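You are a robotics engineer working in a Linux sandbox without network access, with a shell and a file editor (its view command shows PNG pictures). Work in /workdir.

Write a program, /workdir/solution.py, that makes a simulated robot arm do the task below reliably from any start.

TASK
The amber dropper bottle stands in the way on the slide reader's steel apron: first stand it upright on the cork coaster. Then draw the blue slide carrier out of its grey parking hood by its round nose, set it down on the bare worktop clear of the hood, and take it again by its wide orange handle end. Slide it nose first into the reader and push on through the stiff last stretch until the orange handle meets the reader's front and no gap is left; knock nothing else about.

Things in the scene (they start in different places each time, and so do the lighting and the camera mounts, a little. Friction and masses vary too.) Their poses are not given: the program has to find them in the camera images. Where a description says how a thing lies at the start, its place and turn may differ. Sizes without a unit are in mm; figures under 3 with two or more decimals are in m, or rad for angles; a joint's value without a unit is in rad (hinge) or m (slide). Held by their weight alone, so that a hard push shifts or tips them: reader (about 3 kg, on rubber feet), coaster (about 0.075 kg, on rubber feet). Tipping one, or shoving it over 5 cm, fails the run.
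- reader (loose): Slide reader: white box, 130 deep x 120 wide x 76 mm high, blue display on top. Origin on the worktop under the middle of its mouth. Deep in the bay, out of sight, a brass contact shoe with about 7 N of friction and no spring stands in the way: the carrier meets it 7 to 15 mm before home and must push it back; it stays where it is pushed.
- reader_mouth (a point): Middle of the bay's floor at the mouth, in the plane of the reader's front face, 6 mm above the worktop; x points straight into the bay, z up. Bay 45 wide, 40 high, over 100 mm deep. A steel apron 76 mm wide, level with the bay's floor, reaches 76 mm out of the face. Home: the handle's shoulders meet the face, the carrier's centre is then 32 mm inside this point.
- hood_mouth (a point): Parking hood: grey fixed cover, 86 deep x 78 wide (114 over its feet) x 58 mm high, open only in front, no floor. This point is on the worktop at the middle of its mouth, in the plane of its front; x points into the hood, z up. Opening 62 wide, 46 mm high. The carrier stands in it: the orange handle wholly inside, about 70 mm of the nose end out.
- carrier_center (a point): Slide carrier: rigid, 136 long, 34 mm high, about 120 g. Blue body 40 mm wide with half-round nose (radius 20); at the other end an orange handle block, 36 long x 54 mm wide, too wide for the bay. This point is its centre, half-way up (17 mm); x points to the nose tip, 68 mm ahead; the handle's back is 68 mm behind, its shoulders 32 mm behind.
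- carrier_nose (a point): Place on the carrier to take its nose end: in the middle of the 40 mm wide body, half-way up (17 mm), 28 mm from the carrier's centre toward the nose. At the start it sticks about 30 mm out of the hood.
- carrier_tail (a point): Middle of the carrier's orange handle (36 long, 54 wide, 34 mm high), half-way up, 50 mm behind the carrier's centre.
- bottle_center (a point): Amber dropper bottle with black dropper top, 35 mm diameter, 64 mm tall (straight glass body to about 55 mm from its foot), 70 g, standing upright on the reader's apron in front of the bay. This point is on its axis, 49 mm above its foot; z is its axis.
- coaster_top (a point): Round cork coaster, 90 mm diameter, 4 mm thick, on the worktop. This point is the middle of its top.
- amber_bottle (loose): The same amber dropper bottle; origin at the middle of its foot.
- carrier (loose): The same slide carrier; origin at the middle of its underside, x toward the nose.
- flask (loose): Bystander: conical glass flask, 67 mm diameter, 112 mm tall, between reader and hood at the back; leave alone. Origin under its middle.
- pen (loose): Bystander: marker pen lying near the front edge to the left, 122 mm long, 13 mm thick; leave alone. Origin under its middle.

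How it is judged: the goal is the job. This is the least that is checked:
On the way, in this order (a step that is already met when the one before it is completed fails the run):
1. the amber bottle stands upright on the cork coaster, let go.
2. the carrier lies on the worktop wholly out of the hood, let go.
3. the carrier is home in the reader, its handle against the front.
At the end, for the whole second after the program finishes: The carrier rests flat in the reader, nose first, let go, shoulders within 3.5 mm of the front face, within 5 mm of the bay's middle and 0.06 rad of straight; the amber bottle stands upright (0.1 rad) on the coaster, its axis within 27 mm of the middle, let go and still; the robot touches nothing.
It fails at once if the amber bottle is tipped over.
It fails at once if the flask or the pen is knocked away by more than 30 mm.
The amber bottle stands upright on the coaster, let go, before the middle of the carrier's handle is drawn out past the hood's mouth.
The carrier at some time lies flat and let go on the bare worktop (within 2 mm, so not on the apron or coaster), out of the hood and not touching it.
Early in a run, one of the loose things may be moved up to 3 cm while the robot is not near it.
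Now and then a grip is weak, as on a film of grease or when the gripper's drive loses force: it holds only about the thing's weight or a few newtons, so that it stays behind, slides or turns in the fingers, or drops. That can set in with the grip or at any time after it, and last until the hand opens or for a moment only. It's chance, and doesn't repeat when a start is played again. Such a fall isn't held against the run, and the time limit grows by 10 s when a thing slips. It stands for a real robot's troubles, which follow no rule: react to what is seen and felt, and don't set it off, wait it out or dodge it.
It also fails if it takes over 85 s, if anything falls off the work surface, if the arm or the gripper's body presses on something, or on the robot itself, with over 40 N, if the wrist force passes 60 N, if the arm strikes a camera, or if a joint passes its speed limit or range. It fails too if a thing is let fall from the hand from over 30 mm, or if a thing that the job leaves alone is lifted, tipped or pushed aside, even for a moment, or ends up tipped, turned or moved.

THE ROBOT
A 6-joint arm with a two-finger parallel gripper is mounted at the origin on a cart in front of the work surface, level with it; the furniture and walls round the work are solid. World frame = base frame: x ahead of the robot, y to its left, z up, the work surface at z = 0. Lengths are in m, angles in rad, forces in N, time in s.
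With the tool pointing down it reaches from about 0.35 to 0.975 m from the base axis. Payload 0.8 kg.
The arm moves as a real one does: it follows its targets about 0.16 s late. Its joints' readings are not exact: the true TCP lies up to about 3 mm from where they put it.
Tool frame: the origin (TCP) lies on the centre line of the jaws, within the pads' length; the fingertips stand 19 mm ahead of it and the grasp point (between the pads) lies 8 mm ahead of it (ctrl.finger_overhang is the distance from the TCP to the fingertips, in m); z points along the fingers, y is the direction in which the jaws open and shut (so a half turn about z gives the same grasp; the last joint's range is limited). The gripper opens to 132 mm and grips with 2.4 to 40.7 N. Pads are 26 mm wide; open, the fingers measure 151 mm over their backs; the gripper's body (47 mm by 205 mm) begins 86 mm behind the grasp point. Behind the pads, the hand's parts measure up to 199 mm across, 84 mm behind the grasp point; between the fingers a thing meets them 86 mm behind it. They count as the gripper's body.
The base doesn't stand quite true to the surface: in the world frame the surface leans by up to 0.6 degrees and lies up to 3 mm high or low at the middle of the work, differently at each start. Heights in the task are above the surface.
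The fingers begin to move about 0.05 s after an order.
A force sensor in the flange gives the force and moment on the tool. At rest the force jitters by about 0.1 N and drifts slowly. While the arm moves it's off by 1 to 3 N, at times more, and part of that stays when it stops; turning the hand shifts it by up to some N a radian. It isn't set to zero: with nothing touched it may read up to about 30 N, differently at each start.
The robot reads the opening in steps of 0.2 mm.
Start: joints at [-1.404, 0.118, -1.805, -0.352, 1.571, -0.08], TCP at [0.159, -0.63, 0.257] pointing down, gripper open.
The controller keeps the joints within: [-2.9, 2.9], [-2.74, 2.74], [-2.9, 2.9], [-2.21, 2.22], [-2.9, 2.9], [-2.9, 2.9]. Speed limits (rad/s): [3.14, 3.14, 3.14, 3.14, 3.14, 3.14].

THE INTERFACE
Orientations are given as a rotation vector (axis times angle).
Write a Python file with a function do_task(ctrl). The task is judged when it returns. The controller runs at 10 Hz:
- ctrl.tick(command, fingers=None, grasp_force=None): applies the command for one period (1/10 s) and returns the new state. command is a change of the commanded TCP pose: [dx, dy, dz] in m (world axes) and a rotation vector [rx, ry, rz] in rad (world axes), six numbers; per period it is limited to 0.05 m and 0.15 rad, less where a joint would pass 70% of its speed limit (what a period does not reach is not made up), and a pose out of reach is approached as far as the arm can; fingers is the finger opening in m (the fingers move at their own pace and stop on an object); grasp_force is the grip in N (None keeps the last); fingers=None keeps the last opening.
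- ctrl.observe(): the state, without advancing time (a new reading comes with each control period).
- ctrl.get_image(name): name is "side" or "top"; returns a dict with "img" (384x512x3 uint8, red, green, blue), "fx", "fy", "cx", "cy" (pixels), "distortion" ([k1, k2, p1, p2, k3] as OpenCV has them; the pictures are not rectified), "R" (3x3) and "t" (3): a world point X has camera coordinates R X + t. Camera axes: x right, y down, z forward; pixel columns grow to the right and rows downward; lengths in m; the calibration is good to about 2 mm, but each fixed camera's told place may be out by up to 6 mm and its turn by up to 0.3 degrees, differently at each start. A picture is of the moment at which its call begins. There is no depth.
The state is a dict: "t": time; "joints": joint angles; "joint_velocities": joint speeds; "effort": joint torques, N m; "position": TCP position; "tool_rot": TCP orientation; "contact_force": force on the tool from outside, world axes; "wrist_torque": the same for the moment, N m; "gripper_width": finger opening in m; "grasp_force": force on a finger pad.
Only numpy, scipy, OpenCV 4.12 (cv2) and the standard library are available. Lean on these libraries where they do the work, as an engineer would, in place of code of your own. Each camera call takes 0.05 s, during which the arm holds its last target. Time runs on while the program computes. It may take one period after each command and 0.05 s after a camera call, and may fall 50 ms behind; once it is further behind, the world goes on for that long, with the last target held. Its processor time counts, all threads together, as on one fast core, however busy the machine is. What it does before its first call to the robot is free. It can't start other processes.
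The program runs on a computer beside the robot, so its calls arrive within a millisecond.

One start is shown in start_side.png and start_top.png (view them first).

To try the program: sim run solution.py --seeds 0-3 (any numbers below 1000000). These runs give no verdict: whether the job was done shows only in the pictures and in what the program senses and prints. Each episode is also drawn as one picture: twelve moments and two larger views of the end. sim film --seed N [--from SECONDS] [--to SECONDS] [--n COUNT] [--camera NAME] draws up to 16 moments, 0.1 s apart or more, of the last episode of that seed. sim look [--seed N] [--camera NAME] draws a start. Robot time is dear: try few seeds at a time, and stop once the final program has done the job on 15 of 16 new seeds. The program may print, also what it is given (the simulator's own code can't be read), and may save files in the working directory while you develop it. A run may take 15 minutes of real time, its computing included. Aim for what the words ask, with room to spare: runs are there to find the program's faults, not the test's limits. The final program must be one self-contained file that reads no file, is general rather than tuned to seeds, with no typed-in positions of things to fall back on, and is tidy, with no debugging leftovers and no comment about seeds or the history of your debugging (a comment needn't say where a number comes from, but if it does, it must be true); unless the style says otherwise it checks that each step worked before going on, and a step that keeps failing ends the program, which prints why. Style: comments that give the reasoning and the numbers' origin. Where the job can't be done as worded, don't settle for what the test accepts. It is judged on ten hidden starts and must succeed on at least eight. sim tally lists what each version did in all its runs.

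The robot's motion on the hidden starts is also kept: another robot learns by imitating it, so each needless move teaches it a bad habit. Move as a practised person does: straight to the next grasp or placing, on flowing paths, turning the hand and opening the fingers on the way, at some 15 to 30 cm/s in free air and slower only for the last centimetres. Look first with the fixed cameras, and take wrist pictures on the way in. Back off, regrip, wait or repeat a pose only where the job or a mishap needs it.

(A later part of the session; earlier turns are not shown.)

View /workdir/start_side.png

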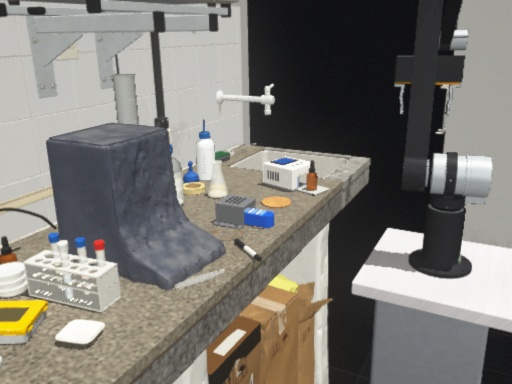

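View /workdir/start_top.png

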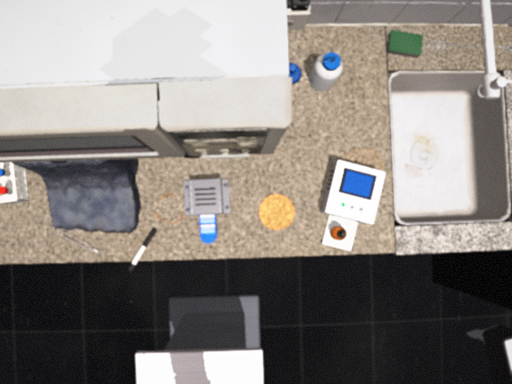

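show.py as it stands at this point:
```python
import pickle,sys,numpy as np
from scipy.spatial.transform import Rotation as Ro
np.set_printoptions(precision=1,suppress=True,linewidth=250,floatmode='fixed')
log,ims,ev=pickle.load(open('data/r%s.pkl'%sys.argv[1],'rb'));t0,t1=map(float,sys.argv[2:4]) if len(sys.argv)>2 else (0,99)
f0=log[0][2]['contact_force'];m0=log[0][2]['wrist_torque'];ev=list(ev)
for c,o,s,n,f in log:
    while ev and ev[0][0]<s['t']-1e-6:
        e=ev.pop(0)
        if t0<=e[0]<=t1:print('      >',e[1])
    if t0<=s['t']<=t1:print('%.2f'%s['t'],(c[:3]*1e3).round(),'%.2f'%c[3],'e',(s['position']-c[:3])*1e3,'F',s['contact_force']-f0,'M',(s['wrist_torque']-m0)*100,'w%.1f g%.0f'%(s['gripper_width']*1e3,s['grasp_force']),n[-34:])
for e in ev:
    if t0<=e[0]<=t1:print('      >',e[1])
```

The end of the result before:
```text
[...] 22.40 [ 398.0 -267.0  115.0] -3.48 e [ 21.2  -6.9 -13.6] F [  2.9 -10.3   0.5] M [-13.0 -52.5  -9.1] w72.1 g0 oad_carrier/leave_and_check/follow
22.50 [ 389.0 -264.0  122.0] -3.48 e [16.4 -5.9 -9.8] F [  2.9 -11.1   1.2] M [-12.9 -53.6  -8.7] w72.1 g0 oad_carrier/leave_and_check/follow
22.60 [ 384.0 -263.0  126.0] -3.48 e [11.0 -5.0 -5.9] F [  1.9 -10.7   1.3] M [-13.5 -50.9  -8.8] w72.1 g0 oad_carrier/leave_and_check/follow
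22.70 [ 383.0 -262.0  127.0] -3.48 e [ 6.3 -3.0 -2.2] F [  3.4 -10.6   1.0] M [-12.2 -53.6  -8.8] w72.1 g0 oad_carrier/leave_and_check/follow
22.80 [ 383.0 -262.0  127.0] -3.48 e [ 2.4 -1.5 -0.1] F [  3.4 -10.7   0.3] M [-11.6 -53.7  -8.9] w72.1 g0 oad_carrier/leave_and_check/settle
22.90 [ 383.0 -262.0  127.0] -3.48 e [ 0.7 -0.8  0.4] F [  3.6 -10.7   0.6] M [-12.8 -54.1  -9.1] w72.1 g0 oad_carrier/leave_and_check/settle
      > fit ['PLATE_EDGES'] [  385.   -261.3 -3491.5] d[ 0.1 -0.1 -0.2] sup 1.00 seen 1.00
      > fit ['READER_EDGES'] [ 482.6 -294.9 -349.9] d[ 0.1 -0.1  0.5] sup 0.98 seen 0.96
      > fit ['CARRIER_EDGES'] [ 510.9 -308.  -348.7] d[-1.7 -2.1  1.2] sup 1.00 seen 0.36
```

View /workdir/pics/film_11_0.png

```bash
cd /workdir; cat > ims.py <<'E'
import pickle,sys,cv2,numpy as np
log,ims,ev=pickle.load(open('data/r%s.pkl'%sys.argv[1],'rb'));t0=float(sys.argv[2]) if len(sys.argv)>2 else 0
T=[]
for n,s,im in ims:
    if s['t']<t0:continue
    o=im['img'][...,::-1]
    o=cv2.resize(o[130:300,150:390] if n=='top' else o[135:248,200:360],(640,452),interpolation=cv2.INTER_CUBIC)
    T.append(cv2.putText(o,'%.1f'%s['t'],(5,25),0,1,(0,255,0),2))
T=T[:12];n=len(T);T+=[T[0]*0]*3
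cv2.imwrite('T.png',np.vstack([np.hstack(T[i:i+3]) for i in range(0,n,3)]))
E
python3 ims.py 8138 9
```

View /workdir/T.png

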